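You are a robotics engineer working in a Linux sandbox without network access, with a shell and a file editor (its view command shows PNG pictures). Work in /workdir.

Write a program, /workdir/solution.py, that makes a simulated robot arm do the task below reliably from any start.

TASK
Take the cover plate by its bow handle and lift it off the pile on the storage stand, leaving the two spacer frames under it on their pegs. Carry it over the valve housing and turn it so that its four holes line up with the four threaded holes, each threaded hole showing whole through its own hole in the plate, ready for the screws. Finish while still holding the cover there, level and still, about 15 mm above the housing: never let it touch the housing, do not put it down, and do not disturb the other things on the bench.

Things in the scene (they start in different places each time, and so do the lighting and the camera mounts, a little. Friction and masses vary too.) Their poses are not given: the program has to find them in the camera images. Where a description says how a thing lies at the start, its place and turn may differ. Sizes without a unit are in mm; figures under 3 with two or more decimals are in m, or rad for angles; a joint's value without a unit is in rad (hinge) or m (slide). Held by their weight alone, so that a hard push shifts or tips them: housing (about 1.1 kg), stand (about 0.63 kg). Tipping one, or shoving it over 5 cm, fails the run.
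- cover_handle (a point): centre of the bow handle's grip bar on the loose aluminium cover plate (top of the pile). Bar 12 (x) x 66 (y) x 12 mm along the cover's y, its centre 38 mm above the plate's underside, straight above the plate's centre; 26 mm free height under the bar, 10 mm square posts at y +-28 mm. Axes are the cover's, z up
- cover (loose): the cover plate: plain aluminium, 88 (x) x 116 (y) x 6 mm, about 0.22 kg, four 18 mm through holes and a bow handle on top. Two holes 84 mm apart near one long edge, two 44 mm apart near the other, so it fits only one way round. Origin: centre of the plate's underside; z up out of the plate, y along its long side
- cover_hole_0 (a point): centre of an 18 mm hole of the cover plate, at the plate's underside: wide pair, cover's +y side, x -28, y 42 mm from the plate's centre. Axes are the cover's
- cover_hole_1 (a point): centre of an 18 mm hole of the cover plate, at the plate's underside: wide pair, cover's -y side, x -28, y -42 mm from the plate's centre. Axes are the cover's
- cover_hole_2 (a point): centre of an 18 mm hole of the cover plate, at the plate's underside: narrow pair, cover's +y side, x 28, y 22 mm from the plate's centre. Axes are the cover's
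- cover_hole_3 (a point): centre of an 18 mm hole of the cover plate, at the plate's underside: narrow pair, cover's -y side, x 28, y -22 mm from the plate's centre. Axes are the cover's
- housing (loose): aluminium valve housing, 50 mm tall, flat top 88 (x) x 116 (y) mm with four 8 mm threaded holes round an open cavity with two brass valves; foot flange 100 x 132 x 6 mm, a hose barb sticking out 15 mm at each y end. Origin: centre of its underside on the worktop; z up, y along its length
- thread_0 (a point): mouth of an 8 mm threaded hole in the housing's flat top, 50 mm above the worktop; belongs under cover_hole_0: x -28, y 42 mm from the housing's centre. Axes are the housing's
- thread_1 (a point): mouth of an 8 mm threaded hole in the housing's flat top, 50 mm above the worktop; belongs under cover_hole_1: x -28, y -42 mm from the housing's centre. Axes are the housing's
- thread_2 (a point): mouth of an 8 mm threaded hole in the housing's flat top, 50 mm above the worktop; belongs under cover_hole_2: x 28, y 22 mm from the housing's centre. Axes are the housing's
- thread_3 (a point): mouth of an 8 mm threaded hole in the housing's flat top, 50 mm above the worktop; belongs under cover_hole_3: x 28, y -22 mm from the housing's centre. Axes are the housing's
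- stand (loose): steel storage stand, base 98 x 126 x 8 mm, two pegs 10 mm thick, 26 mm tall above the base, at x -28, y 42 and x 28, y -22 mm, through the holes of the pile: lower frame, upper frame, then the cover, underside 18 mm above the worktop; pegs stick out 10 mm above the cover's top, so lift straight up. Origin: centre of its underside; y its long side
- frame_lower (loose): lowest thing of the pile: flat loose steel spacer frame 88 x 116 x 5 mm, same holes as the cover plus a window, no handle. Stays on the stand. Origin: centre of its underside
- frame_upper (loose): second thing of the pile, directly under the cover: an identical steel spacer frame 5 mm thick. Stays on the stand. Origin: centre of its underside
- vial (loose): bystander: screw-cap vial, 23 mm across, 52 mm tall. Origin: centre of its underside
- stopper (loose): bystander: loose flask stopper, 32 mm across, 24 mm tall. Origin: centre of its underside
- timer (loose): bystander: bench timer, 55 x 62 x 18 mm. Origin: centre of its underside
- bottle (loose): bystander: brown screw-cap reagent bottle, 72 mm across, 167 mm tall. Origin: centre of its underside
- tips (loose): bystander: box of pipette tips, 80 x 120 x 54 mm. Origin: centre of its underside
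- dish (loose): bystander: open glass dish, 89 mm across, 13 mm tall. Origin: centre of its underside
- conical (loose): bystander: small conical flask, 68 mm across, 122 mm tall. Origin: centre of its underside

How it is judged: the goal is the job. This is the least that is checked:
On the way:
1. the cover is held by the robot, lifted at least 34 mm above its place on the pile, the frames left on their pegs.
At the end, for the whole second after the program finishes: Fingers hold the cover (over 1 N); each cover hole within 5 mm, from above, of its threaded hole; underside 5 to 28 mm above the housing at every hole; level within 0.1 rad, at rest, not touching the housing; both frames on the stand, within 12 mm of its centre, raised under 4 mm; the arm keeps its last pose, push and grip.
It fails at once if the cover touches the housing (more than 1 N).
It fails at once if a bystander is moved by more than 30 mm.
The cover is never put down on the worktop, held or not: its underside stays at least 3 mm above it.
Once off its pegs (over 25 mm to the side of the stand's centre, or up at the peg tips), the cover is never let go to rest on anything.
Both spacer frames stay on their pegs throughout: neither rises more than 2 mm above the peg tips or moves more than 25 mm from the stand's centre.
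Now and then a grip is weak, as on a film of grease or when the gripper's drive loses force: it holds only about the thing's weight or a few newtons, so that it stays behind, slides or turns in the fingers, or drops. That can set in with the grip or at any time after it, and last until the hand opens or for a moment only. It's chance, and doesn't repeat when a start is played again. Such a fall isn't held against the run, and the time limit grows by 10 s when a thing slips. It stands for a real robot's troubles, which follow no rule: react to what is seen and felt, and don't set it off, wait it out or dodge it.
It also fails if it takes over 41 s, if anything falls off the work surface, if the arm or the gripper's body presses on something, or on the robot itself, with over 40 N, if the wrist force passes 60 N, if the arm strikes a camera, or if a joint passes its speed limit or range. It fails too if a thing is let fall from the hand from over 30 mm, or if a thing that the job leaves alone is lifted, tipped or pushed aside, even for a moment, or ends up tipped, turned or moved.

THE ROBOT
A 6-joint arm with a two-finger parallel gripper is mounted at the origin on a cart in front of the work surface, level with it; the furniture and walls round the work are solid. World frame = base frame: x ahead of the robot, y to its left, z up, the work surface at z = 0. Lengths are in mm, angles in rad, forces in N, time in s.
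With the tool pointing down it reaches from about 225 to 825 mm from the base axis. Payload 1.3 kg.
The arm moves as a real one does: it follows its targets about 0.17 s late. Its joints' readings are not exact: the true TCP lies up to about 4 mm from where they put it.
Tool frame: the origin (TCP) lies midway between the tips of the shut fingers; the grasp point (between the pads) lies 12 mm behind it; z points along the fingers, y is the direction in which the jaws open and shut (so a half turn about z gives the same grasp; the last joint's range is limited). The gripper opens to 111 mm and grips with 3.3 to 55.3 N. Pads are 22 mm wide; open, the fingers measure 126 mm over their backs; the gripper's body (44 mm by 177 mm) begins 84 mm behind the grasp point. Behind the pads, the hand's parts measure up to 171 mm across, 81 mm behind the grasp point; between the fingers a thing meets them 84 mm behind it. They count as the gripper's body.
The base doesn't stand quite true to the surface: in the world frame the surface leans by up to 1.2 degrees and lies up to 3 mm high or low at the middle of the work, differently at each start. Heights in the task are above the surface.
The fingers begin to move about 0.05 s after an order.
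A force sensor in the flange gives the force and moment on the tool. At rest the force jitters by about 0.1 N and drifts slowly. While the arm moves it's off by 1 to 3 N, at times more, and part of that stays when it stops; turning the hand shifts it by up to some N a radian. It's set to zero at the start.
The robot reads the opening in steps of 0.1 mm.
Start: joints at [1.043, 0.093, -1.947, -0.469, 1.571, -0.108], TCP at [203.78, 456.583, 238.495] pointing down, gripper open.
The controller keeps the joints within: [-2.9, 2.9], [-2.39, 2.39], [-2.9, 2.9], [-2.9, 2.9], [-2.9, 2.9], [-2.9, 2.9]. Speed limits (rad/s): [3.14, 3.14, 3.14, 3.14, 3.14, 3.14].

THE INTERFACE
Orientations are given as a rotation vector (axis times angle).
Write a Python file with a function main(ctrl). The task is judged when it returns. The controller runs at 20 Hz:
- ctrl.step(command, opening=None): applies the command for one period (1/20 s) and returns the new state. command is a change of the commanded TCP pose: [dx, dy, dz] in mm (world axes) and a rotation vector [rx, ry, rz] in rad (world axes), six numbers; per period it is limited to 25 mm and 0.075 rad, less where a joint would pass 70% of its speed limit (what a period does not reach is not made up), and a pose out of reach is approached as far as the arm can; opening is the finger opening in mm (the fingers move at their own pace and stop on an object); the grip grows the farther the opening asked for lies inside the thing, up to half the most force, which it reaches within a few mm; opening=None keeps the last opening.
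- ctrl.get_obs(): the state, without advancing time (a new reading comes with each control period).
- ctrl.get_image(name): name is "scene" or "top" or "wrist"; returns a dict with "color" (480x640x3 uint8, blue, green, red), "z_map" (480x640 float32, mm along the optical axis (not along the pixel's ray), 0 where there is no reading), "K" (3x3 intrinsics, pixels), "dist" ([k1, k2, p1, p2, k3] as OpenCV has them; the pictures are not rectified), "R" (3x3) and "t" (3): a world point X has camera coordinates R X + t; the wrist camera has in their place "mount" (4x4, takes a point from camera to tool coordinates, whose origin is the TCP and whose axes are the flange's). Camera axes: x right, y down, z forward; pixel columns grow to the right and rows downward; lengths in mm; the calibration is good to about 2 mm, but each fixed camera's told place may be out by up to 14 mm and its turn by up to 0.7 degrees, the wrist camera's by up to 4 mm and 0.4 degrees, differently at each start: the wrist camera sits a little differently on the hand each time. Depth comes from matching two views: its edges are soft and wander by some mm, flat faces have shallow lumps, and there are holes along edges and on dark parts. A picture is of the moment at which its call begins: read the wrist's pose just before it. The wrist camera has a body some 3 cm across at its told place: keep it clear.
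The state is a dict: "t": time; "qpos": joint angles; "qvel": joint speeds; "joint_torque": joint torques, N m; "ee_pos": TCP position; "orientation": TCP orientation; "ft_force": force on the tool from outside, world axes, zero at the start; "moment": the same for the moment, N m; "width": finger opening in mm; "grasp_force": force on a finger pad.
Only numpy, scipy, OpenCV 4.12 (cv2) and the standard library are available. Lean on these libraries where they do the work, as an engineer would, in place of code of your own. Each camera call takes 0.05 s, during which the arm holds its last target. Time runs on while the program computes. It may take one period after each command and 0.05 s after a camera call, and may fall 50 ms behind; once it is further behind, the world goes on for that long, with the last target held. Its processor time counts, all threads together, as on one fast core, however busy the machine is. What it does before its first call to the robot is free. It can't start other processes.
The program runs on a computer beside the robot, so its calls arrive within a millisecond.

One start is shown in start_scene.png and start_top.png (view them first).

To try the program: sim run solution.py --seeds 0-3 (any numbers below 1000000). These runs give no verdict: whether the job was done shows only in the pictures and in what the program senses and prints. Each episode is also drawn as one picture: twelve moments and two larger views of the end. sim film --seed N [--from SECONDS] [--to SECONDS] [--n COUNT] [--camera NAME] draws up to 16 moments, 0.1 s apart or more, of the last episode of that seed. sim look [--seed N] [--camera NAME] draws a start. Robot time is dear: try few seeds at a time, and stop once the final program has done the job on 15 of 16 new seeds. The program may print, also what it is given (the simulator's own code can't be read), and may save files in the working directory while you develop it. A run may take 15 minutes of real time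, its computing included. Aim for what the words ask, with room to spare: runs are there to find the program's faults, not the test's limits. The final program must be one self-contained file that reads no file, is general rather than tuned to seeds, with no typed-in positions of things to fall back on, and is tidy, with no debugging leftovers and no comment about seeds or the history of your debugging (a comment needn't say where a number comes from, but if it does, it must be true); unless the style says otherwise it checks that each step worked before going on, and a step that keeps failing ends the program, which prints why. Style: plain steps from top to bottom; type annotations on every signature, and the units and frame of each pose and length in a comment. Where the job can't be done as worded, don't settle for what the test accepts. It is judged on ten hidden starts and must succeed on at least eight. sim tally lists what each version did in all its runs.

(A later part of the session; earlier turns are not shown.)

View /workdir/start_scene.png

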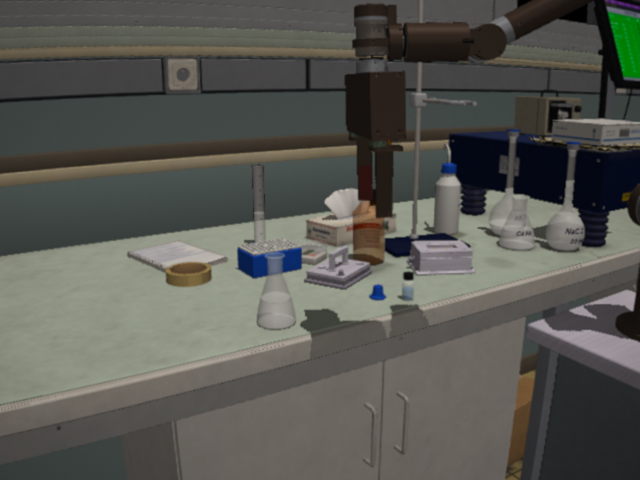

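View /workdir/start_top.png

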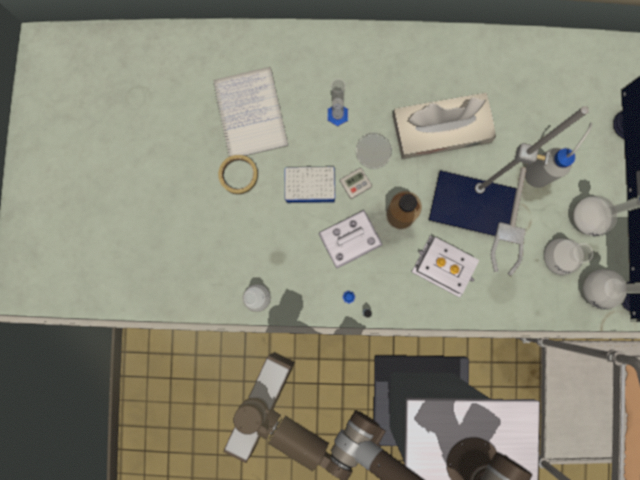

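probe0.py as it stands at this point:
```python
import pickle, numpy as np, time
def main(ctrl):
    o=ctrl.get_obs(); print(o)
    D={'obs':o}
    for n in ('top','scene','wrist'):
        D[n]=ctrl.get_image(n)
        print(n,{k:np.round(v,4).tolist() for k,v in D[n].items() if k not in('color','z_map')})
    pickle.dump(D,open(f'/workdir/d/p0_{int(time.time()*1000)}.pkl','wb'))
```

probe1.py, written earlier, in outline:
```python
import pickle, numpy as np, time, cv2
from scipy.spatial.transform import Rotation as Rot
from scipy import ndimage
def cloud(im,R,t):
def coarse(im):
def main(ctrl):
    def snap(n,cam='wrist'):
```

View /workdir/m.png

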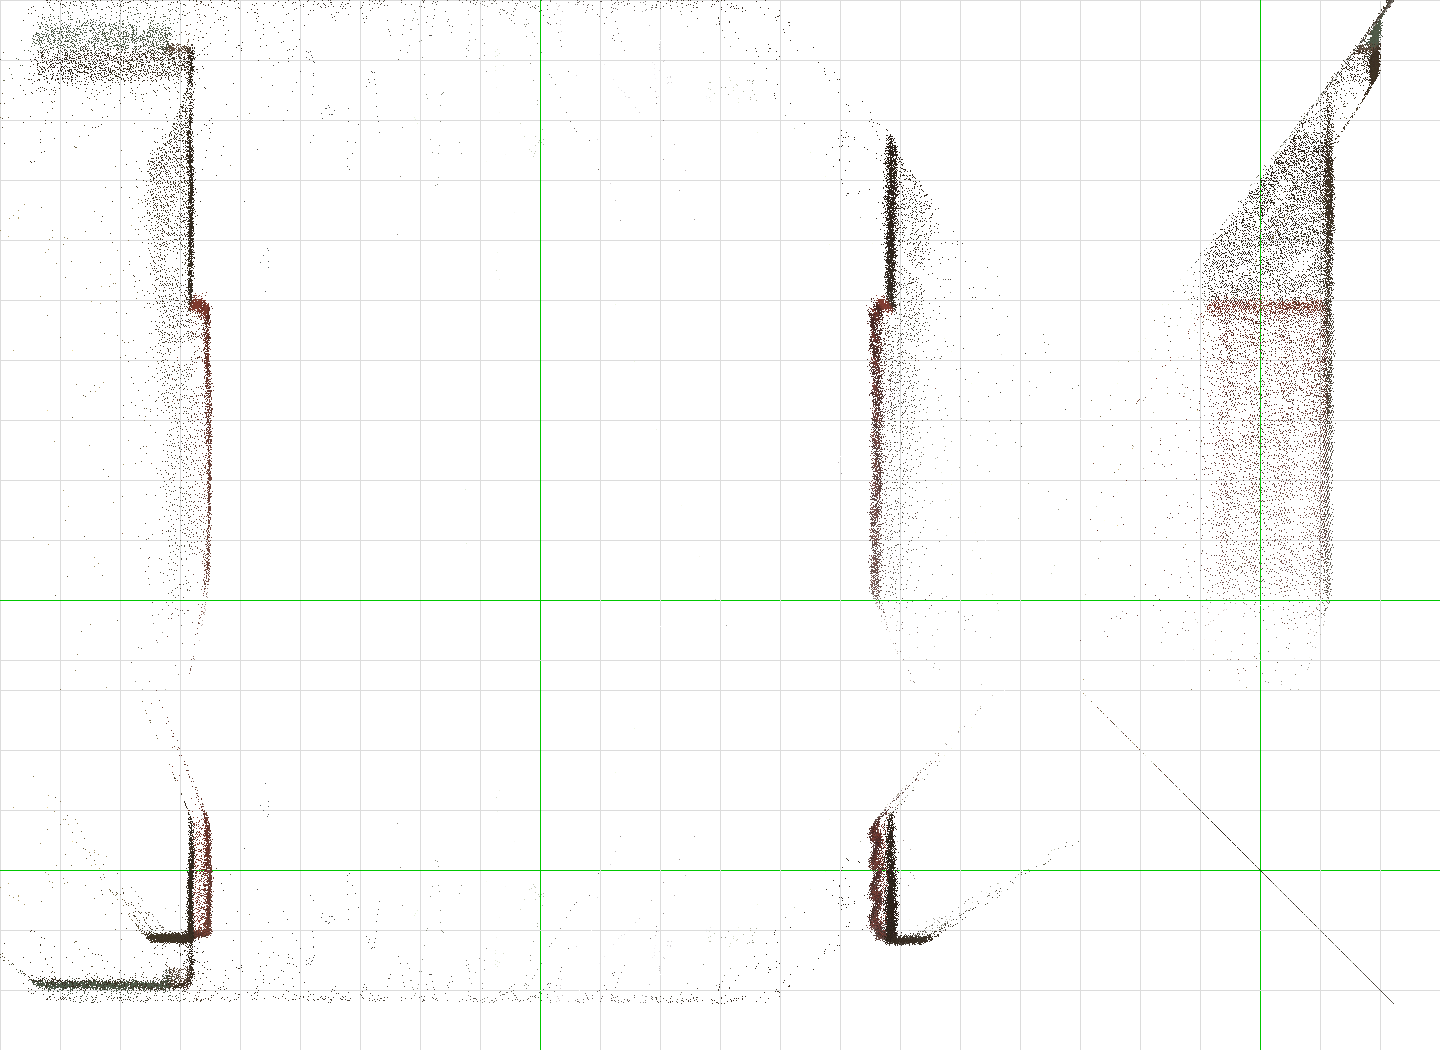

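```bash
cd /workdir; rm d/p0*; cat > probe0.py <<'E'
import pickle, numpy as np, time
def main(ctrl):
    o=ctrl.get_obs()
    D={'obs':o}
    for n in ('top','wrist'): D[n]=ctrl.get_image(n)
    print(o['ee_pos'].round(1),o['qpos'].round(3))
    pickle.dump(D,open(f'/workdir/d/p0_{int(o["ee_pos"][0]*1e4)}.pkl','wb'))
E
sim run probe0.py --seeds 0-11 | grep -v peaks; cat > v3.py <<'E'
import pickle,glob,cv2,numpy as np,os
import probe1
ims=[]
for f in sorted(glob.glob('d/p0*'),key=os.path.getmtime):
    im=pickle.load(open(f,'rb'))['top'];print(f);r=probe1.coarse(im)
    P=probe1.cloud(im,np.array(im['R']),np.array(im['t']))[im['z_map']>0]
    P=P[np.argsort(P[:,2])];P=P[(P[:,0]>250)&(P[:,0]<850)&(P[:,1]>-200)&(P[:,1]<800)]
    I=np.zeros((201,335),'u1');I[((850-P[:,0])/3).astype(int),((800-P[:,1])/3).astype(int)]=np.clip(np.sqrt(np.clip(P[:,2]+10,0,None))*12,1,255)
    I=cv2.applyColorMap(I,cv2.COLORMAP_TURBO)
    for k,c in zip(r,((255,255,255),(0,0,255))):cv2.circle(I,(int((800-k[2])/3),int((850-k[1])/3)),30,c)
    ims.append(cv2.resize(I,None,fx=1.5,fy=1.5))
cv2.imwrite('m.png',np.vstack([np.hstack(ims[i:i+3]) for i in range(0,12,3)]))
E
python3 v3.py | sed 's/np.float..//g'
```

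View /workdir/m.png

```text
seed 0: ran (1.4 s)
  printed:
    [201.1 455.3 236.8] [ 1.045  0.093 -1.948 -0.46   1.575 -0.108]
seed 1: ran (1.4 s)
  printed:
    [200.5 453.4 228.5] [ 1.043  0.104 -1.954 -0.46   1.577 -0.108]
seed 2: ran (1.4 s)
  printed:
    [202.  454.9 236.8] [ 1.043  0.093 -1.948 -0.459  1.574 -0.108]
seed 3: ran (1.4 s)
  printed:
    [204.8 451.2 228.4] [ 1.039  0.104 -1.954 -0.46   1.564 -0.108]
seed 4: ran (1.52 s, 0.12 s of it while the program computed)
  printed:
    [199.6 456.  230.7] [ 1.048  0.104 -1.948 -0.459  1.576 -0.108]
seed 5: ran (1.49 s, 0.09 s of it while the program computed)
  printed:
    [199.1 454.1 228.5] [ 1.047  0.104 -1.954 -0.46   1.576 -0.108]
seed 6: ran (1.4 s)
  printed:
    [200.5 453.4 228.4] [ 1.043  0.104 -1.954 -0.46   1.577 -0.108]
seed 7: ran (1.4 s)
  printed:
    [203.9 453.9 236.8] [ 1.041  0.093 -1.948 -0.46   1.569 -0.108]
seed 8: ran (1.4 s)
  printed:
    [199.  453.6 233.8] [ 1.047  0.093 -1.954 -0.46   1.576 -0.108]
seed 9: ran (1.4 s)
  printed:
    [201.9 455.  230.7] [ 1.043  0.104 -1.948 -0.459  1.575 -0.108]
seed 10: ran (1.4 s)
  printed:
    [200.6 452.9 233.9] [ 1.043  0.093 -1.954 -0.46   1.575 -0.108]
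seed 11: ran (1.4 s)
  printed:
    [205.6 453.  236.7] [ 1.039  0.093 -1.948 -0.459  1.565 -0.108]
12 run
d/p0_2047630.pkl
[ 1.73401947e-02 -3.35589286e-03 -4.50101637e+00] [((47.96225), (416.5), (419.5), (-0.4363323129985824)), ((144.47845), (461.5), (200.5), (0.08726646259971647))]
d/p0_2019542.pkl
[ 0.0084903   0.01732452 -2.03033866] [((55.637264), (434.5), (224.5), (-0.5235987755982988)), ((111.679146), (485.5), (413.5), (-0.5235987755982988))]
d/p0_2005234.pkl
[-0.01889153  0.00738613  2.52181235] [((49.883797), (455.5), (392.5), (-0.17453292519943295)), ((136.2381), (470.5), (203.5), (0.5235987755982988))]
d/p0_2011410.pkl
[-1.63975567e-03  1.14896906e-02  3.16277943e+00] [((60.290268), (458.5), (158.5), (0.2617993877991494)), ((151.13486), (497.5), (449.5), (-0.6108652381980153))]
d/p0_2005033.pkl
[-1.00988833e-02 -3.63623932e-03  1.43216476e+01] [((55.0261), (431.5), (185.5), (-0.17453292519943295)), ((116.67935), (449.5), (389.5), (-0.17453292519943295))]
d/p0_1995967.pkl
[-0.01467498 -0.0024575  -0.55022816] [((49.02747), (455.5), (266.5), (-0.3490658503988659)), ((100.95037), (434.5), (476.5), (-0.5235987755982988))]
d/p0_1990876.pkl
[-1.45230640e-03  1.68185782e-02 -1.31722596e+01] [((58.00608), (434.5), (416.5), (-0.6108652381980153)), ((119.55752), (401.5), (170.5), (-0.2617993877991494))]
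d/p0_2039461.pkl
[  0.02116525   0.01687107 -15.39439557] [((48.614685), (521.5), (338.5), (0.3490658503988659)), ((124.37939), (674.5), (443.5), (0.0))]
d/p0_1990238.pkl
[-7.02527785e-03 -2.66016945e-03  1.22837076e+01] [((63.845993), (434.5), (203.5), (-0.17453292519943295)), ((135.06247), (491.5), (398.5), (0.3490658503988659))]
d/p0_2018756.pkl
[-1.02985689e-02 -8.74107674e-03  1.14100794e+01] [((55.148422), (509.5), (347.5), (0.4363323129985824)), ((121.54671), (404.5), (251.5), (0.3490658503988659))]
d/p0_2006299.pkl
[-0.01372738  0.01753641  2.92621113] [((61.09613), (431.5), (152.5), (0.4363323129985824)), ((120.40057), (521.5), (407.5), (-0.4363323129985824))]
d/p0_2055876.pkl
[ 2.36058620e-03 -8.13833471e-03 -4.71159673e+00] [((66.14241), (455.5), (170.5), (-0.4363323129985824)), ((118.125786), (389.5), (386.5), (-0.5235987755982988))]
```

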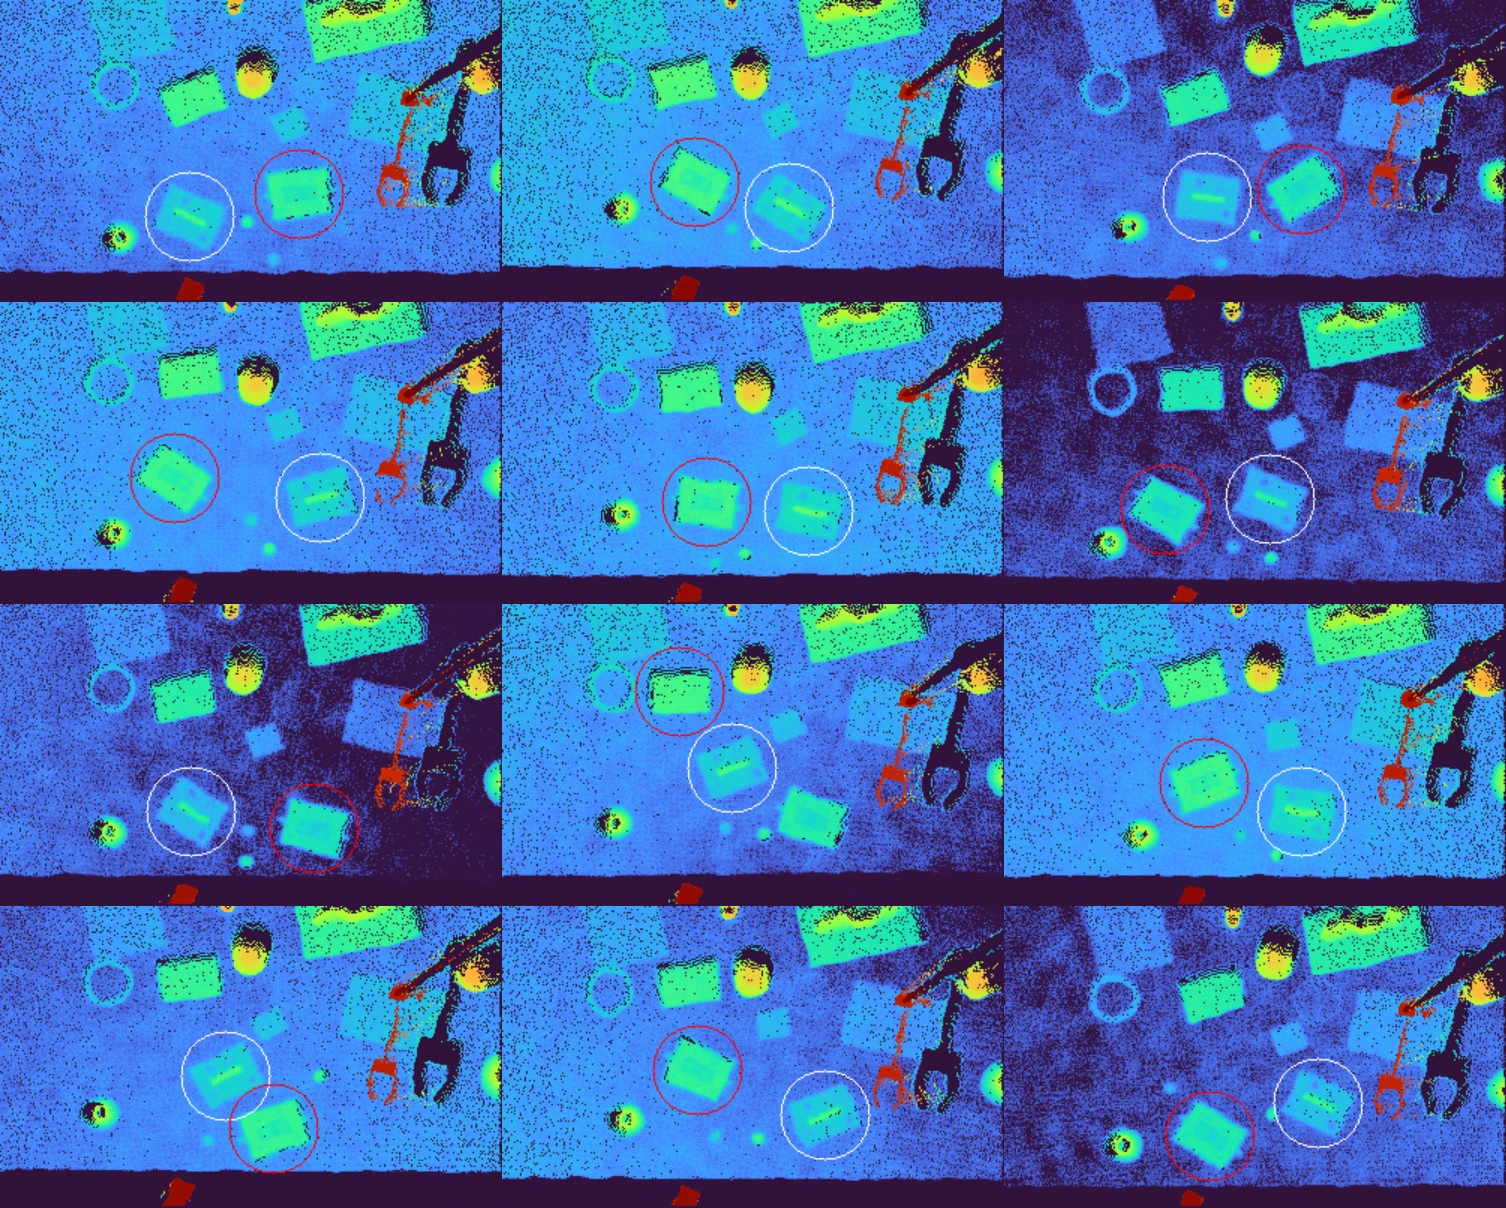

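```bash
cd /workdir; sim look --camera top; sim look --seed 0 --camera top; cat > v4.py <<'E'
import pickle,glob,cv2,numpy as np,os
import probe1
for f in sorted(glob.glob('d/p0*'),key=os.path.getmtime):
    D=pickle.load(open(f,'rb'));im=D['top']
    A=probe1.cloud(im,np.array(im['R']),np.array(im['t']));P=A[im['z_map']>0]
    Q=P[(P[:,0]>380)&(P[:,0]<560)&(P[:,1]>-50)&(P[:,1]<120)&(P[:,2]>300)]
    hsv=cv2.cvtColor(im['color'],cv2.COLOR_BGR2HSV)
    b=(hsv[...,0]>10)&(hsv[...,0]<32)&(hsv[...,1]>110)&(hsv[...,2]>60)&(A[...,2]>10)&(A[...,2]<80)&(A[...,0]>300)
    n,l,s,c=cv2.connectedComponentsWithStats(b.astype('u1'))
    print(np.percentile(Q,[2,50,98],axis=0).round().tolist(),[(int(s[i,4]),A[l==i].mean(0).round().tolist(),np.median(hsv[l==i],0).tolist()) for i in range(1,n) if s[i,4]>12])
    im=D['wrist'];W=np.linalg.inv(np.array(im['mount']));P=probe1.cloud(im,W[:3,:3],W[:3,3])[im['z_map']>0]
    P=P[(P[:,2]>-42)&(P[:,2]<-8)&(abs(P[:,0])<20)]
    pad=P[abs(P[:,0])<5];L=np.median(pad[pad[:,1]<0,1]);R=np.median(pad[pad[:,1]>0,1]);e=(L+R)/2
    fr=P[(abs(P[:,1]-e)>59.5)&(abs(P[:,1]-e)<64)];print('    ',L.round(1),R.round(1),e.round(2),(R-L).round(1),np.median(fr[:,0]).round(2),len(fr))
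E
python3 v4.py; python3 -c "
import cv2,numpy as np
cv2.imwrite('m.png',np.hstack([cv2.imread('pics/look_0.png'),cv2.imread('start_top.png')]))"
```

View /workdir/m.png

```text
picture: /workdir/pics/look_7.png
picture: /workdir/pics/look_8.png
[[440.0, -16.0, 314.0], [499.0, 11.0, 361.0], [552.0, 43.0, 370.0]] [(53, [464.0, 183.0, 44.0], [19.0, 177.0, 164.0]), (50, [460.0, 219.0, 46.0], [19.0, 178.0, 167.5])]
     -55.3 56.0 0.33 111.3 10.84 645
[[455.0, -8.0, 320.0], [515.0, 19.0, 360.0], [555.0, 51.0, 370.0]] [(68, [495.0, 427.0, 52.0], [20.0, 174.5, 179.5]), (65, [477.0, 395.0, 51.0], [20.0, 176.0, 182.0])]
     -54.8 56.2 0.72 111.0 7.6 699
[[441.0, 11.0, 310.0], [502.0, 37.0, 349.0], [554.0, 66.0, 359.0]] [(50, [706.0, 614.0, 15.0], [20.0, 112.0, 159.5]), (96, [641.0, 583.0, 18.0], [20.0, 113.0, 161.0]), (64, [482.0, 188.0, 37.0], [18.0, 177.0, 164.0]), (64, [464.0, 218.0, 35.0], [18.0, 178.5, 163.5])]
     -58.1 53.0 -2.52 111.1 9.16 669
[[451.0, -11.0, 318.0], [514.0, 17.0, 363.0], [551.0, 45.0, 369.0]] [(60, [505.0, 463.0, 49.0], [20.0, 171.0, 176.5]), (57, [485.0, 433.0, 52.0], [20.0, 174.0, 185.0])]
     -54.1 57.1 1.53 111.2 8.24 687
[[450.0, -7.0, 319.0], [512.0, 19.0, 364.0], [554.0, 48.0, 376.0]] [(51, [450.0, 406.0, 49.0], [20.0, 143.0, 155.0]), (51, [445.0, 370.0, 48.0], [21.0, 142.0, 153.0])]
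     -54.1 57.0 1.42 111.1 10.42 611
[[437.0, 0.0, 310.0], [498.0, 26.0, 350.0], [550.0, 58.0, 359.0]] [(62, [444.0, 490.0, 31.0], [22.0, 174.0, 175.5]), (57, [426.0, 459.0, 33.0], [22.0, 174.0, 176.0])]
     -55.3 56.0 0.34 111.3 11.42 732
[[444.0, -11.0, 305.0], [504.0, 15.0, 343.0], [552.0, 46.0, 353.0]] [(53, [406.0, 188.0, 31.0], [25.0, 168.0, 170.0]), (58, [396.0, 154.0, 31.0], [25.0, 166.0, 171.5])]
     -54.3 56.7 1.2 111.0 13.39 641
[[445.0, -11.0, 311.0], [505.0, 14.0, 352.0], [552.0, 47.0, 362.0]] [(61, [427.0, 198.0, 36.0], [22.0, 169.0, 162.0]), (59, [415.0, 164.0, 36.0], [23.0, 171.0, 163.0])]
     -56.3 54.7 -0.8 111.0 10.45 538
[[447.0, -13.0, 323.0], [508.0, 15.0, 366.0], [554.0, 48.0, 375.0]] [(13, [705.0, 604.0, 28.0], [20.0, 113.0, 161.0]), (55, [497.0, 382.0, 52.0], [21.0, 179.0, 174.0]), (53, [485.0, 415.0, 51.0], [21.0, 180.0, 174.0])]
     -56.8 54.6 -1.09 111.4 9.52 695
[[459.0, 7.0, 322.0], [521.0, 31.0, 364.0], [551.0, 61.0, 372.0]] [(59, [409.0, 235.0, 46.0], [21.0, 178.0, 172.0]), (59, [398.0, 269.0, 48.0], [21.0, 178.0, 176.0])]
     -53.6 57.4 1.92 111.0 10.55 668
[[450.0, -4.0, 311.0], [510.0, 21.0, 353.0], [549.0, 55.0, 364.0]] [(53, [527.0, 421.0, 44.0], [19.0, 162.0, 196.0]), (53, [512.0, 388.0, 45.0], [19.0, 162.0, 195.0])]
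     -57.8 53.3 -2.28 111.1 8.34 693
[[430.0, -5.0, 314.0], [492.0, 24.0, 356.0], [553.0, 56.0, 364.0]] [(64, [400.0, 401.0, 37.0], [20.0, 178.5, 148.5]), (58, [381.0, 371.0, 35.0], [20.0, 181.0, 152.0])]
     -54.2 57.2 1.5 111.4 7.37 741
[ WARN:0@0.008] global loadsave.cpp:275 findDecoder imread_('pics/look_0.png'): can't open/read file: check file path/integrity
Traceback (most recent call last):
  File "<string>", line 3, in <module>
    cv2.imwrite('m.png',np.hstack([cv2.imread('pics/look_0.png'),cv2.imread('start_top.png')]))
                        ~~~~~~~~~^^^^^^^^^^^^^^^^^^^^^^^^^^^^^^^^^^^^^^^^^^^^^^^^^^^^^^^^^^^^^
ValueError: all the input arrays must have same number of dimensions, but the array at index 0 has 1 dimension(s) and the array at index 1 has 3 dimension(s)
```

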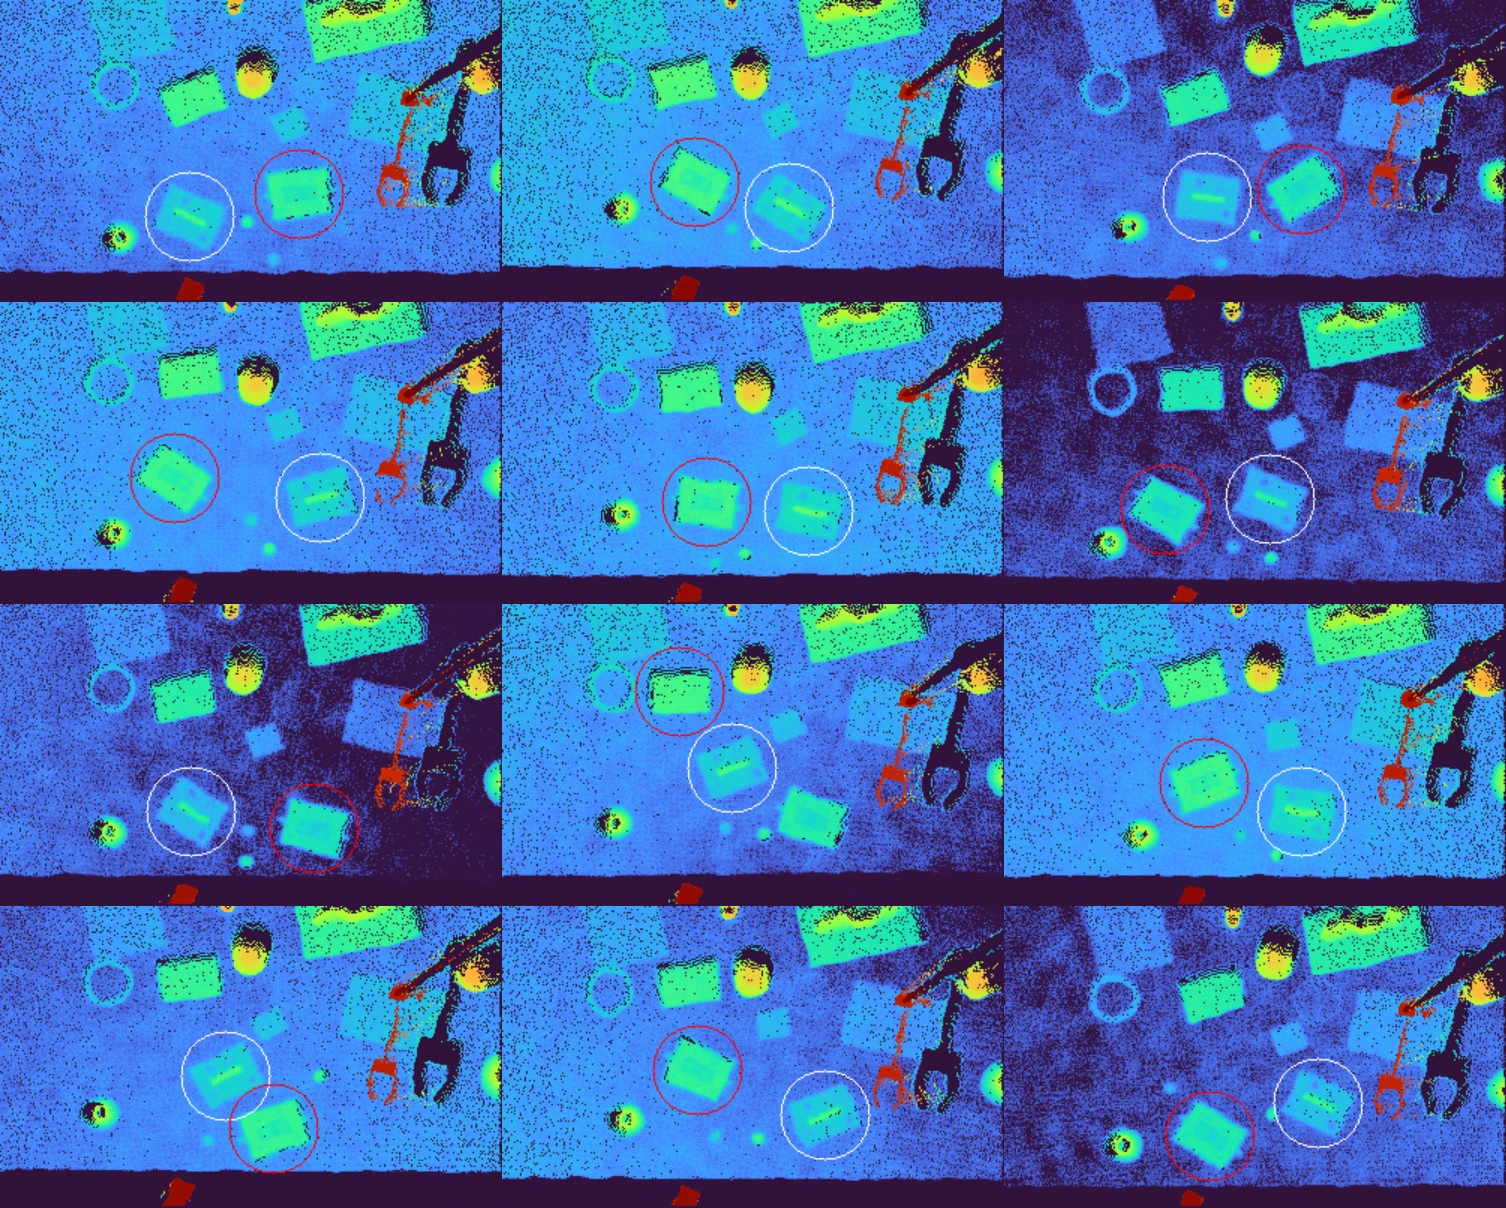

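```bash
cd /workdir; cat > solution.py <<'E'
"""Lift the cover plate off its pile and hold it, holes aligned, above the valve housing.

Lengths are in mm, angles in rad, forces in N, times in s. A pose is a 4x4 matrix taking points
from the thing's frame to the world (base) frame, unless its comment names another frame. The
frames of the cover and the housing have the task's axes, but their origin is the centre of the
TOP face, which is what the cameras see.
"""
from dataclasses import dataclass
from functools import lru_cache
from typing import Any

import cv2
import numpy as np
from scipy import ndimage, optimize
from scipy.spatial.transform import Rotation

Array = np.ndarray

# The parts: mm, in the part's own frame.
HALF_FACE = np.array([44.0, 58.0])
HOLES = np.array([[-28.0, 42.0], [-28.0, -42.0], [28.0, 22.0], [28.0, -22.0]])
COVER_HOLE_RADIUS = 9.0
THREAD_RADIUS = 4.0
COVER_THICKNESS = 6.0
BAR_HALF = np.array([6.0, 33.0])
BAR_TOP = 38.0
# Heights of the top faces: mm above the worktop.
PILE_HEIGHT = 24.0
HOUSING_HEIGHT = 50.0

# The plan: mm.
GRIP_HEIGHT = 14.0  # TCP above the cover's top face: the bar lies well up between the pads
LOOK_HEIGHT = 62.0  # TCP above a top face while the wrist camera measures it
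ENTRY_HEIGHT = 180.0  # TCP above the worktop while the hand comes in over the tall things
CARRY_GAP = 30.0  # cover's underside above the housing's top, on the way
FINAL_GAP = 15.0  # the same, at the end
TEST_LIFT = 8.0  # leaves the cover on its pegs, where it may still be gripped afresh
WIDE_OPEN = 111.0
APPROACH_OPEN = 40.0
ATTEMPTS = 4

# The top camera's height map: world x, y in mm.
MAP_CORNER = np.array([250.0, -400.0])
MAP_CELL = 3.0
MAP_SHAPE = (200, 400)


class Failure(Exception):
    """A step failed and trying again will not help."""


class GripLost(Exception):
    """The cover is not in the fingers (any more), and must be found and gripped again."""


# ---------------------------------------------------------------- poses

def pose(position: Any = (0.0, 0.0, 0.0), rotvec: Any = (0.0, 0.0, 0.0)) -> Array:
    """Pose from a position (mm) and a rotation vector (rad), both in the parent frame."""
    result = np.eye(4)
    result[:3, :3] = Rotation.from_rotvec(rotvec).as_matrix()
    result[:3, 3] = position
    return result


def apply(transform: Array, points: Array) -> Array:
    """Points (..., 3; mm) taken from the transform's child frame to its parent frame."""
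    return points @ transform[:3, :3].T + transform[:3, 3]


def difference(start: Array, end: Array) -> Array:
    """Shift (mm) and rotation vector (rad) from one pose to another, in their parent's axes."""
    turn = Rotation.from_matrix(end[:3, :3] @ start[:3, :3].T).as_rotvec()
    return np.concatenate([end[:3, 3] - start[:3, 3], turn])


def at_height(original: Array, z: float) -> Array:
    """The same pose, moved to world height z (mm)."""
    return pose((0.0, 0.0, z - original[2, 3])) @ original


def hole_offsets(first: Array, second: Array) -> Array:
    """Where the holes of one face lie from those of another: (4, 3), mm in the second's frame."""
    holes = np.column_stack([HOLES, np.zeros(4)])
    return apply(np.linalg.inv(second) @ first, holes) - holes


def hand_over(face: Array, height: float, heading: Array) -> Array:
    """TCP pose `height` mm over a face's centre, jaws across the face's long side.

    Of the two such poses it is the one whose x axis is nearer `heading` (world direction).
    """
    side = 1.0 if face[:3, 1] @ heading > 0 else -1.0
    return face @ pose((0.0, 0.0, height), (0.0, 0.0, side * np.pi / 2)) @ pose(rotvec=(np.pi, 0.0, 0.0))


def easy_heading(place: Array) -> Array:
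    """World direction for the tool's x axis that leaves the last joint ample travel at a pose."""
    bearing = np.arctan2(place[1, 3], place[0, 3]) + np.pi / 4
    return np.array([np.cos(bearing), np.sin(bearing), 0.0])


# ---------------------------------------------------------------- cameras

@dataclass
class View:
    """One picture with its depth."""
    color: Array  # BGR
    points: Array  # per pixel, mm in the world frame; NaN without a reading
    camera: Array  # the camera's pose
    tool: Array  # the TCP's pose at that moment
    matrix: Array  # intrinsics, pixels
    distortion: Array


@lru_cache
def pixel_rays(matrix: tuple, distortion: tuple, shape: tuple) -> Array:
    """Each pixel's ray in the camera frame, scaled to z = 1."""
    pixels = np.indices(shape, dtype=np.float32)[::-1].reshape(2, -1).T.copy()
    rays = cv2.undistortPoints(pixels[:, None], np.reshape(matrix, (3, 3)), np.array(distortion))
    return np.dstack([rays.reshape(*shape, 2), np.ones(shape, np.float32)])


def make_view(image: dict, camera: Array, tool: Array) -> View:
    """View from a camera's answer and the world poses of that camera and of the TCP."""
    matrix, distortion, depth = np.array(image["K"]), np.array(image["dist"]), image["z_map"]
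    rays = pixel_rays(tuple(matrix.ravel()), tuple(distortion), depth.shape)
    points = cv2.transform(rays * np.where(depth > 0, depth, np.nan)[..., None], camera[:3])
    return View(image["color"], points, camera, tool, matrix, distortion)


def calibrate_mount(image: dict) -> Array:
    """The wrist camera's pose in the tool frame, shifted so that the open fingers look centred."""
    mount = np.array(image["mount"])
    x, y, z = make_view(image, mount, np.eye(4)).points.reshape(-1, 3).T  # mm, tool frame
    pads = (z > -42) & (z < -8) & (abs(x) < 5)
    left, right = y[pads & (y < 0)], y[pads & (y > 0)]
    if min(len(left), len(right)) < 50:
        raise Failure("the wrist camera does not see both finger pads")
    return pose((0.0, -(np.median(left) + np.median(right)) / 2, 0.0)) @ mount


# ---------------------------------------------------------------- the bench from above

@dataclass
class Bench:
    """What the top camera tells, good to a few cm."""
    cover: Array  # pose; which way round is not known
    housing: Array  # pose; which way round is not known
    clearance: Array  # per map cell, mm to the nearest thing that is too tall to pass over


def match_shape(heights: Array, allowed: Array, face: float, middle: float, middle_half: Array) -> Array:
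    """Best place (world x, y in mm) and yaw (rad) of a block in the height map.

    The block's top is `face` mm above the worktop, and its middle part (half sizes `middle_half`,
    mm) is `middle` mm above it. Only `allowed` cells may be its centre.
    """
    reach = 30  # cells
    grid = np.moveaxis(np.mgrid[-reach:reach + 1, -reach:reach + 1], 0, -1) * MAP_CELL
    best_error, best = np.inf, np.zeros(3)
    for yaw in np.radians(np.arange(-90, 90, 7.5)):
        local = abs(grid @ pose(rotvec=(0.0, 0.0, yaw))[:2, :2])
        shape = np.where((local < middle_half).all(-1), middle, face * (local < HALF_FACE).all(-1))
        mask = (local < HALF_FACE + 12).all(-1).astype(np.float32)
        error = cv2.matchTemplate(heights, shape.astype(np.float32), cv2.TM_SQDIFF, mask=mask) / mask.sum()
        error[~allowed[reach:-reach, reach:-reach]] = np.inf
        cell = np.unravel_index(error.argmin(), error.shape)
        if error[cell] < best_error:
            best_error = error[cell]
            best = np.append(MAP_CORNER + (np.array(cell) + reach + 0.5) * MAP_CELL, yaw)
    if np.sqrt(best_error) > 0.45 * face:
        raise Failure(f"the top camera shows nothing like the {face:.0f} mm tall part")
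    return best


def read_bench(view: View) -> Bench:
    """Find the pile, the housing and the tall things in the top camera's view."""
    cells = np.floor((view.points[..., :2] - MAP_CORNER) / MAP_CELL)
    inside = ((cells >= 0) & (cells < MAP_SHAPE)).all(-1)
    points, cells = view.points[inside], tuple(cells[inside].astype(int).T)

    # Heights (mm) above the worktop's fitted plane.
    design, above = np.column_stack([points[:, :2], np.ones(len(points))]), points[:, 2]
    for tolerance in (30, 15, 8, 5, 5):
        flat = abs(above) < tolerance
        above = points[:, 2] - design @ np.linalg.lstsq(design[flat], points[flat, 2], rcond=None)[0]
    heights = np.full(MAP_SHAPE, -np.inf, np.float32)
    np.maximum.at(heights, cells, np.where(above < 250, above, -np.inf))  # not what hangs overhead
    nearest = ndimage.distance_transform_edt(np.isinf(heights), return_distances=False, return_indices=True)
    heights = heights[tuple(nearest)]
    clearance = ndimage.distance_transform_edt(ndimage.median_filter(heights, 3) < 72) * MAP_CELL

    # Only the brass valves tell the housing from the box of tips.
    yellow = cv2.inRange(cv2.cvtColor(view.color, cv2.COLOR_BGR2HSV), (12, 100, 50), (34, 255, 255))
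    brass = np.zeros(MAP_SHAPE, np.float32)
    np.add.at(brass, cells, (yellow[inside] > 0) & (above > 28) & (above < 62))
    by_brass = cv2.boxFilter(brass, -1, (21, 21), normalize=False) > 20

    heights = np.clip(heights, 0, 80)
    x, y, yaw = match_shape(heights, np.ones(MAP_SHAPE, bool), PILE_HEIGHT, PILE_HEIGHT + BAR_TOP, BAR_HALF)
    cover = pose((x, y, PILE_HEIGHT), (0.0, 0.0, yaw))
    x, y, yaw = match_shape(heights, by_brass, HOUSING_HEIGHT, HOUSING_HEIGHT - 10, np.array([15.0, 30.0]))
    return Bench(cover, pose((x, y, HOUSING_HEIGHT), (0.0, 0.0, yaw)), clearance)


def detour(bench: Bench, start: Array, end: Array) -> Array:
    """The least sideways bow (mm, world) that keeps a path between two poses off the tall things."""
    line = end[:2, 3] - start[:2, 3]
    sideways = np.array([-line[1], line[0]]) / max(np.linalg.norm(line), 100.0)
    share = np.linspace(0, 1, 21)[:, None]

    def crowding(bow: float) -> float:
        path = start[:2, 3] + share * line + 4 * share * (1 - share) * bow * sideways
        room = ndimage.map_coordinates(bench.clearance, ((path - MAP_CORNER) / MAP_CELL).T, order=1, mode="nearest")
        return np.sum(np.maximum(np.linalg.norm(HALF_FACE) + 35 - room, 0) ** 2) + abs(bow)

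    return np.append(min(range(-80, 81, 10), key=crowding) * sideways, 0.0)


# ---------------------------------------------------------------- faces in the wrist camera

def plane_through(points: Array) -> Array:
    """A pose whose xy plane fits the points (mm, world), z upward."""
    centre = points.mean(0)
    normal = np.linalg.eigh(np.cov((points - centre).T))[1][:, 0]
    return pose(centre, Rotation.align_vectors(normal * np.sign(normal[2]), (0, 0, 1))[0].as_rotvec())


def largest_plane(points: Array) -> Array:
    """Pose of the upward-facing plane with the most points (mm, world) on it, by RANSAC."""
    sample = points[np.random.default_rng(0).integers(len(points), size=1500)]
    a, b, c = sample.reshape(3, -1, 3)
    normals = np.cross(b - a, c - a)
    normals /= np.linalg.norm(normals, axis=1, keepdims=True) + 1e-9
    close = abs(sample @ normals.T - np.sum(a * normals, 1)) < 1.2
    return plane_through(sample[close[:, np.argmax(close.sum(0) * (abs(normals[:, 2]) > 0.4))]])


def outside_distance(xy: Array, hole_radius: float) -> Array:
    """Signed distance (mm) of points in a face's frame from its metal: negative on the metal."""
    from_holes = np.hypot(xy[:, :1] - HOLES[:, 0], xy[:, 1:] - HOLES[:, 1]).min(1)
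    return np.maximum((abs(xy) - HALF_FACE).max(1), hole_radius - from_holes)


def fit_outline(view: View, guess: Array, hole_radius: float) -> tuple[Array, float]:
    """Slide and turn a face's pose in its plane until edges and holes match the depth picture.

    Returns the pose and the share of the pixels near its edges that contradict it.
    """
    local = apply(np.linalg.inv(guess), view.points[::2, ::2].reshape(-1, 3))  # mm, guess's frame
    local = local[local[:, 2] < 2]  # whatever stands in front of the face tells nothing
    eye = apply(np.linalg.inv(guess), view.camera[:3, 3])
    xy = (eye + (local - eye) * (eye[2] / (eye[2] - local[:, 2:])))[:, :2]  # where the rays cut the plane
    past = np.where(local[:, 2] < -2.5, 1.0, -1.0)  # +1 where a ray goes on past the plane

    def distances(state: Array, chosen: Any) -> Array:
        """`state` is x, y (mm), yaw (rad), and how far (mm) the soft depth edges eat into the face."""
        turn = cv2.Rodrigues(np.array([0.0, 0.0, state[2]]))[0][:2, :2]
        return outside_distance((xy[chosen] - state[:2]) @ turn, hole_radius) + state[3]

    state = np.zeros(4)
    for softness in (2.5, 0.8):  # mm
        near = np.flatnonzero(abs(distances(state, slice(None))) < 4 * softness)
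        if len(near) < 200:
            return guess, 1.0
        state = optimize.least_squares(lambda s: np.tanh(distances(s, near) / softness) - past[near], state,
                                       x_scale=(1, 1, 0.02, 1), ftol=1e-4, max_nfev=15).x
    misfit = np.mean(np.sign(distances(state, near)) != past[near]) if abs(state[3]) < 3 else 1.0
    return guess @ pose((*state[:2], 0.0), (0.0, 0.0, state[2])), misfit


def right_way_round(view: View, face: Array, hole_radius: float) -> Array:
    """The face's pose, or that pose turned by half, whichever has its holes where holes are seen."""
    local = apply(np.linalg.inv(face), view.points.reshape(-1, 3))  # mm, face's frame
    local = local[local[:, 2] < 2]
    eye = apply(np.linalg.inv(face), view.camera[:3, 3])
    xy = (eye + (local - eye) * (eye[2] / (eye[2] - local[:, 2:])))[:, :2]
    sunken = xy[(local[:, 2] < -2) & (abs(xy) < HALF_FACE - 4).all(1)]
    votes = [np.sum(outside_distance(side * sunken, hole_radius) > 0) for side in (1, -1)]
    return face if votes[0] >= votes[1] else face @ pose(rotvec=(0.0, 0.0, np.pi))


def has_handle(view: View, face: Array) -> bool:
    """Whether the grip bar is seen above a face."""
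    local = apply(np.linalg.inv(face), view.points[::2, ::2].reshape(-1, 3))  # mm, face's frame
    return np.sum((abs(local - (0, 0, BAR_TOP)) < (*BAR_HALF, 4)).all(1)) > 40


def find_face(view: View, around: Array, is_cover: bool) -> Array | None:
    """Pose of the cover or the housing, however it lies near `around` (mm, world), if it is seen."""
    hole_radius = COVER_HOLE_RADIUS if is_cover else THREAD_RADIUS
    points = view.points[::2, ::2]
    left = np.linalg.norm(points[..., :2] - around[:2], axis=-1) < 170
    left &= apply(np.linalg.inv(view.camera), points)[..., 2] > 150  # beyond the hand's own parts
    for _ in range(5):
        if left.sum() < 500:
            break
        plane = largest_plane(points[left])
        flat = left & (abs((points - plane[:3, 3]) @ plane[:3, 2]) < 2)
        left &= ~flat
        closed = ndimage.median_filter(flat, 3)
        patches, _ = ndimage.label(ndimage.binary_opening(closed, iterations=2))
        for label in np.flatnonzero(np.bincount(patches.ravel())[1:] > 800) + 1:
            patch = points[flat & (patches == label)]
            plane = plane_through(patch)
            centre, size, angle = cv2.minAreaRect(apply(np.linalg.inv(plane), patch)[:, :2].astype(np.float32))
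            if not (72 < min(size) < 98 and 92 < max(size) < 128):
                continue
            face = plane @ pose((*centre, 0.0), (0.0, 0.0, np.radians(angle + 90 * (size[0] > size[1]))))
            face, _ = fit_outline(view, face, 0.0)
            face, misfit = fit_outline(view, right_way_round(view, face, hole_radius), hole_radius)
            if misfit < 0.2 and has_handle(view, face) == is_cover:
                return face
    return None


# ---------------------------------------------------------------- the arm

class Arm:
    """Smooth, guarded moves of the TCP, and the cameras."""

    def __init__(self, ctrl: Any) -> None:
        self.ctrl = ctrl
        self.target = self.tool()  # the TCP's commanded pose
        self.mount = calibrate_mount(ctrl.get_image("wrist"))  # wrist camera's pose in the tool frame
        self.holding = False

    def tool(self) -> Array:
        """The TCP's pose by the joints' readings."""
        state = self.ctrl.get_obs()
        return pose(state["ee_pos"], state["orientation"])

    def top_view(self) -> View:
        image = self.ctrl.get_image("top")
        world_to_camera = np.vstack([np.column_stack([image["R"], image["t"]]), (0, 0, 0, 1)])
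        return make_view(image, np.linalg.inv(world_to_camera), self.tool())

    def wrist_view(self) -> View:
        tool = self.tool()
        return make_view(self.ctrl.get_image("wrist"), tool @ self.mount, tool)

    def step(self, command: Any = (0.0,) * 6, opening: float | None = None) -> dict:
        """One control period (command in mm and rad, world axes; opening in mm)."""
        state = self.ctrl.step(np.array(command), opening)
        if np.linalg.norm(state["ft_force"]) > 25:
            self.ctrl.step(difference(self.target, self.tool()))
            raise Failure("the hand ran into something")
        if self.holding and state["width"] < BAR_HALF[0]:
            raise GripLost("the bar left the fingers")
        return state

    def move(self, goal: Array, speed: float = 200.0, bow: Any = (0.0, 0.0, 0.0)) -> None:
        """Minimum-jerk move to a TCP pose at a mean `speed` (mm/s), bowed by `bow` (mm, world)."""
        start, change = self.target, difference(self.target, goal)
        seconds = 0.25 + max(np.linalg.norm(change[:3]) / speed, np.linalg.norm(change[3:]) / 0.7)
        for time in np.linspace(0, 1, int(seconds * 20) + 1)[1:]:
            share = time ** 3 * (10 - 15 * time + 6 * time ** 2)
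            waypoint = pose(rotvec=share * change[3:]) @ start
            waypoint[:3, 3] = start[:3, 3] + share * change[:3] + 4 * share * (1 - share) * np.array(bow)
            command, self.target = difference(self.target, waypoint), waypoint
            self.step(command)

    def settle(self) -> None:
        """Wait until the arm has caught up with its target and stands still."""
        calm = 0
        for _ in range(30):
            calm = calm + 1 if abs(self.step()["qvel"]).max() < 0.015 else 0
            if calm >= 3:
                return

    def reach(self, goal: Array, speed: float = 200.0, bow: Any = (0.0, 0.0, 0.0)) -> None:
        """Move to a TCP pose and stop there; make up what the readings say is still missing."""
        self.move(goal, speed, bow)
        self.settle()
        missing = difference(self.tool(), goal)
        if np.linalg.norm(missing[:3]) > 25:
            raise Failure("the arm cannot reach its goal")
        if np.linalg.norm(missing[:3]) > 2.5:
            self.target = self.tool()
            self.move(goal, speed)
            self.settle()

    def set_fingers(self, opening: float) -> dict:
        """Order an opening (mm) and wait until the fingers stop."""
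        widths = []
        for _ in range(50):
            state = self.step(opening=opening)
            widths.append(state["width"])
            if len(widths) > 4 and np.ptp(widths[-3:]) < 0.15:
                break
        return state


# ---------------------------------------------------------------- the steps of the job

def travel(arm: Arm, bench: Bench, goal: Array, speed: float = 200.0) -> None:
    """Go to a TCP pose, round the tall things."""
    arm.reach(goal, speed, detour(bench, arm.target, goal))


def measure(arm: Arm, around: Array, is_cover: bool) -> Array:
    """Pose of the cover or the housing near `around` (mm, world); the hand backs off if it must."""
    for _ in range(3):
        face = find_face(arm.wrist_view(), around, is_cover)
        if face is not None:
            return face
        arm.reach(pose((0.0, 0.0, 35.0)) @ arm.target)
    raise Failure(f"the wrist camera does not find the {'cover' if is_cover else 'housing'}")


def measure_housing(arm: Arm, bench: Bench, rough: Array, heading: Array) -> Array:
    """The housing's pose, seen from right above it with the hand turned as it will be at the end.

    So the errors of the camera's mount and of the joints are the same then as now, and cancel.
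    """
    travel(arm, bench, hand_over(rough, CARRY_GAP + COVER_THICKNESS + GRIP_HEIGHT, heading))
    housing = measure(arm, rough[:3, 3], is_cover=False)
    arm.reach(hand_over(housing, CARRY_GAP + COVER_THICKNESS + GRIP_HEIGHT, heading))
    return measure(arm, housing[:3, 3], is_cover=False)


def cover_in_hand(arm: Arm) -> Array:
    """The held cover's pose in the tool frame."""
    for _ in range(3):
        view = arm.wrist_view()
        cover = find_face(view, view.tool[:3, 3], is_cover=True)
        if cover is not None:
            return np.linalg.inv(view.tool) @ cover
        arm.settle()
    raise Failure("the fingers hold something, but the wrist camera does not show the cover")


def grip_cover(arm: Arm, cover: Array, heading: Array) -> None:
    """Take the cover by its bar, and prove the grip with a short lift."""
    arm.reach(hand_over(cover, LOOK_HEIGHT, heading))
    cover = measure(arm, cover[:3, 3], is_cover=True)
    arm.step(opening=APPROACH_OPEN)
    arm.move(hand_over(cover, BAR_TOP + 10, heading))
    arm.set_fingers(APPROACH_OPEN)
    grip = hand_over(cover, GRIP_HEIGHT, heading)
    arm.reach(grip, speed=80.0)
    state = arm.set_fingers(0.0)
    if abs(state["width"] - 2 * BAR_HALF[0]) > 3 or state["grasp_force"] < 15:
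        raise GripLost(f"the fingers shut to {state['width']:.1f} mm with {state['grasp_force']:.1f} N")
    arm.holding = True
    before = cover_in_hand(arm)
    arm.reach(pose(TEST_LIFT * cover[:3, 2]) @ grip, speed=40.0)
    slide = abs(hole_offsets(cover_in_hand(arm), before)[:, 2]).max()
    if slide > 3:
        arm.reach(grip, speed=40.0)
        raise GripLost(f"the cover lagged {slide:.1f} mm behind the hand")


def carry_cover(arm: Arm, bench: Bench, cover: Array, housing: Array) -> None:
    """Draw the cover straight off its pegs, and bring it over the housing with room to spare."""
    over_housing = housing @ pose((0.0, 0.0, CARRY_GAP + COVER_THICKNESS))
    rise = max(over_housing[2, 3] - cover[2, 3] - TEST_LIFT, 20.0)
    arm.reach(pose(rise * cover[:3, 2]) @ arm.target, speed=90.0)
    travel(arm, bench, over_housing @ np.linalg.inv(cover_in_hand(arm)), speed=150.0)


def align_cover(arm: Arm, housing: Array) -> None:
    """Bring the cover to its place, and correct until it is seen to be there."""
    goal = housing @ pose((0.0, 0.0, FINAL_GAP + COVER_THICKNESS))
    held = cover_in_hand(arm)
    for _ in range(6):
        arm.target = arm.tool()
        arm.reach(goal @ np.linalg.inv(held), speed=50.0)
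        held = cover_in_hand(arm)
        offsets = hole_offsets(arm.tool() @ held, goal)
        aside, off_level = np.hypot(*offsets[:, :2].T).max(), abs(offsets[:, 2]).max()
        if aside < 1.0 and off_level < 2.0:
            print(f"holding the cover: holes within {aside:.1f} mm, gap within {off_level:.1f} mm of {FINAL_GAP:.0f}")
            return
    raise Failure(f"the cover stays {aside:.1f} mm aside and {off_level:.1f} mm off its height")


def let_go(arm: Arm, housing: Array) -> None:
    """After a failed grip: open the hand and lift it to where it can look for the cover."""
    arm.holding = False
    arm.settle()
    arm.set_fingers(APPROACH_OPEN)
    arm.reach(at_height(arm.target, housing[2, 3] + COVER_THICKNESS + LOOK_HEIGHT))
    arm.set_fingers(WIDE_OPEN)


def do_job(arm: Arm) -> None:
    # 1. Find both parts roughly, from above.
    bench = read_bench(arm.top_view())

    # 2. Come in over the nearer part. From there on the hand stays low, under what hangs overhead.
    nearer = min(bench.cover, bench.housing, key=lambda part: np.linalg.norm(part[:2, 3] - arm.target[:2, 3]))
    entry = hand_over(nearer, ENTRY_HEIGHT - nearer[2, 3], easy_heading(nearer))
    arm.reach(entry, speed=250.0)
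    low = HOUSING_HEIGHT + CARRY_GAP + COVER_THICKNESS + GRIP_HEIGHT  # TCP's world z, mm
    arm.move(at_height(entry, low))

    # 3. Measure the housing.
    housing = measure_housing(arm, bench, bench.housing, easy_heading(bench.housing))
    side = np.sign(arm.target[:3, 0] @ housing[:3, 1])  # +1: the camera is over the housing's +y end

    # 4. Go to the pile.
    travel(arm, bench, at_height(hand_over(bench.cover, 0.0, easy_heading(bench.cover)), low))

    # 5. Grip, carry and align the cover; if it slips away, find it and start again.
    for _ in range(ATTEMPTS):
        cover = measure(arm, arm.target[:3, 3], is_cover=True)
        try:
            grip_cover(arm, cover, side * cover[:3, 1])
            carry_cover(arm, bench, cover, housing)
            align_cover(arm, housing)
            return
        except GripLost as reason:
            print(f"gripping again: {reason}")
            let_go(arm, housing)
    raise Failure(f"the cover slipped away {ATTEMPTS} times")


def main(ctrl: Any) -> None:
    try:
        do_job(Arm(ctrl))
    except Failure as reason:
        print(f"stopped: {reason}")
E
cat > rec_tail.py <<'E'

# ---- development recorder
import pickle as _pk, time as _tm
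_main=main; _ff=find_face
class _Rec:
    def __init__(s,c): s.c=c; s.log=[]; s.ims=[]
    def get_obs(s): return s.c.get_obs()
    def step(s,cmd,opening=None):
        if 'HOOK' in globals(): cmd,opening=HOOK(s,cmd,opening)
        o=s.c.step(cmd,opening); s.log.append(dict(o,cmd=np.array(cmd),op=opening)); return o
    def get_image(s,n):
        o=s.c.get_obs(); im=s.c.get_image(n); s.ims.append(dict(im,obs=o,name=n)); return im
def main(ctrl):
    r=_Rec(ctrl)
    def ff(view,around,is_cover):
        f=_ff(view,around,is_cover); r.ims[-1].update(face=f,is_cover=is_cover,around=around.copy(),camera=view.camera,tool=view.tool)
        o=r.ims[-1]['obs']
        if f is None: print('   %.1f none'%o['t'])
        else:
            h=np.linalg.inv(view.tool)@f
            print('   %.1f'%o['t'],'cov' if is_cover else 'hou',f[:3,3].round(1),'yaw %.1f'%np.degrees(np.arctan2(f[1,0],f[0,0])),'n',f[:2,2].round(3),'| hand',h[:3,3].round(1),h[:2,2].round(3),'w %.1f F %.1f'%(o['width'],o['grasp_force']),o['ft_force'].round(1))
        return f
    globals()['find_face']=ff
    try: _main(r)
    finally:
        t=ctrl.get_obs()['t']
        _pk.dump(dict(log=r.log,ims=r.ims),open('/workdir/d/r_%d.pkl'%int(r.ims[0]['obs']['ee_pos'][0]*1e4),'wb'))
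        print('   end t=%.1f r_%d'%(t,int(r.ims[0]['obs']['ee_pos'][0]*1e4)))
E
cat > off.py <<'E'
import pickle,glob,os,time,numpy as np
from solution import *
np.set_printoptions(precision=2,suppress=True,linewidth=200)
for f in sorted(glob.glob('d/p0*'),key=os.path.getmtime):
    D=pickle.load(open(f,'rb'));im=D['top'];t=time.process_time()
    W=np.vstack([np.column_stack([im["R"], im["t"]]), (0, 0, 0, 1)])
    b=read_bench(make_view(im,np.linalg.inv(W),np.eye(4)));print(b.cover[:2,3],b.housing[:2,3],detour(b,b.cover,b.housing),time.process_time()-t)
D=pickle.load(open(sorted(glob.glob('d/p1*'))[-1],'rb'))
for n in ('h190','h110','c150','c90'):
    im=D[n];o=im['obs'];T=pose(o['ee_pos'],o['orientation']);t=time.process_time()
    f=find_face(make_view(im,T@np.array(im['mount']),T),T[:3,3],n[0]=='c')
    print(n,f[:3,3],np.degrees(Rotation.from_matrix(f[:3,:3]).as_rotvec()),time.process_time()-t)
E
OMP_NUM_THREADS=1 OPENBLAS_NUM_THREADS=1 python3 off.py
```

```text
[416.5 420.5] [461.5 201.5] [0. 0. 0.] 2.273574287
[434.5 222.5] [485.5 411.5] [-0.  0.  0.] 1.9044868390000005
[452.5 390.5] [473.5 201.5] [0. 0. 0.] 1.9465172609999994
[458.5 159.5] [497.5 450.5] [-0.  0.  0.] 1.911775702
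[431.5 183.5] [449.5 390.5] [-0.  0.  0.] 1.9173140279999998
[455.5 267.5] [434.5 477.5] [-0. -0.  0.] 1.8733001770000008
[431.5 414.5] [401.5 171.5] [ 0. -0.  0.] 1.9259809430000008
[521.5 339.5] [419.5 180.5] [ 0. -0.  0.] 1.8975786299999982
[434.5 204.5] [494.5 396.5] [-0.  0.  0.] 1.8909519470000014
[512.5 345.5] [404.5 252.5] [ 0. -0.  0.] 1.9701706530000003
[431.5 153.5] [521.5 405.5] [-0.  0.  0.] 1.9596105210000019
[455.5 168.5] [389.5 387.5] [-0. -0.  0.] 1.8967784939999994
h190 [446.1  468.69  52.72] [ -0.42   0.59 -28.89] 0.3501216829999976
h110 [446.31 469.07  52.71] [ -0.38   0.6  -29.  ] 0.3058530459999993
c150 [467.27 259.08  26.9 ] [ -0.43   0.61 -22.24] 0.2125977540000008
c90 [467.26 259.58  26.85] [ -0.5    0.61 -22.22] 0.24270152700000125
```

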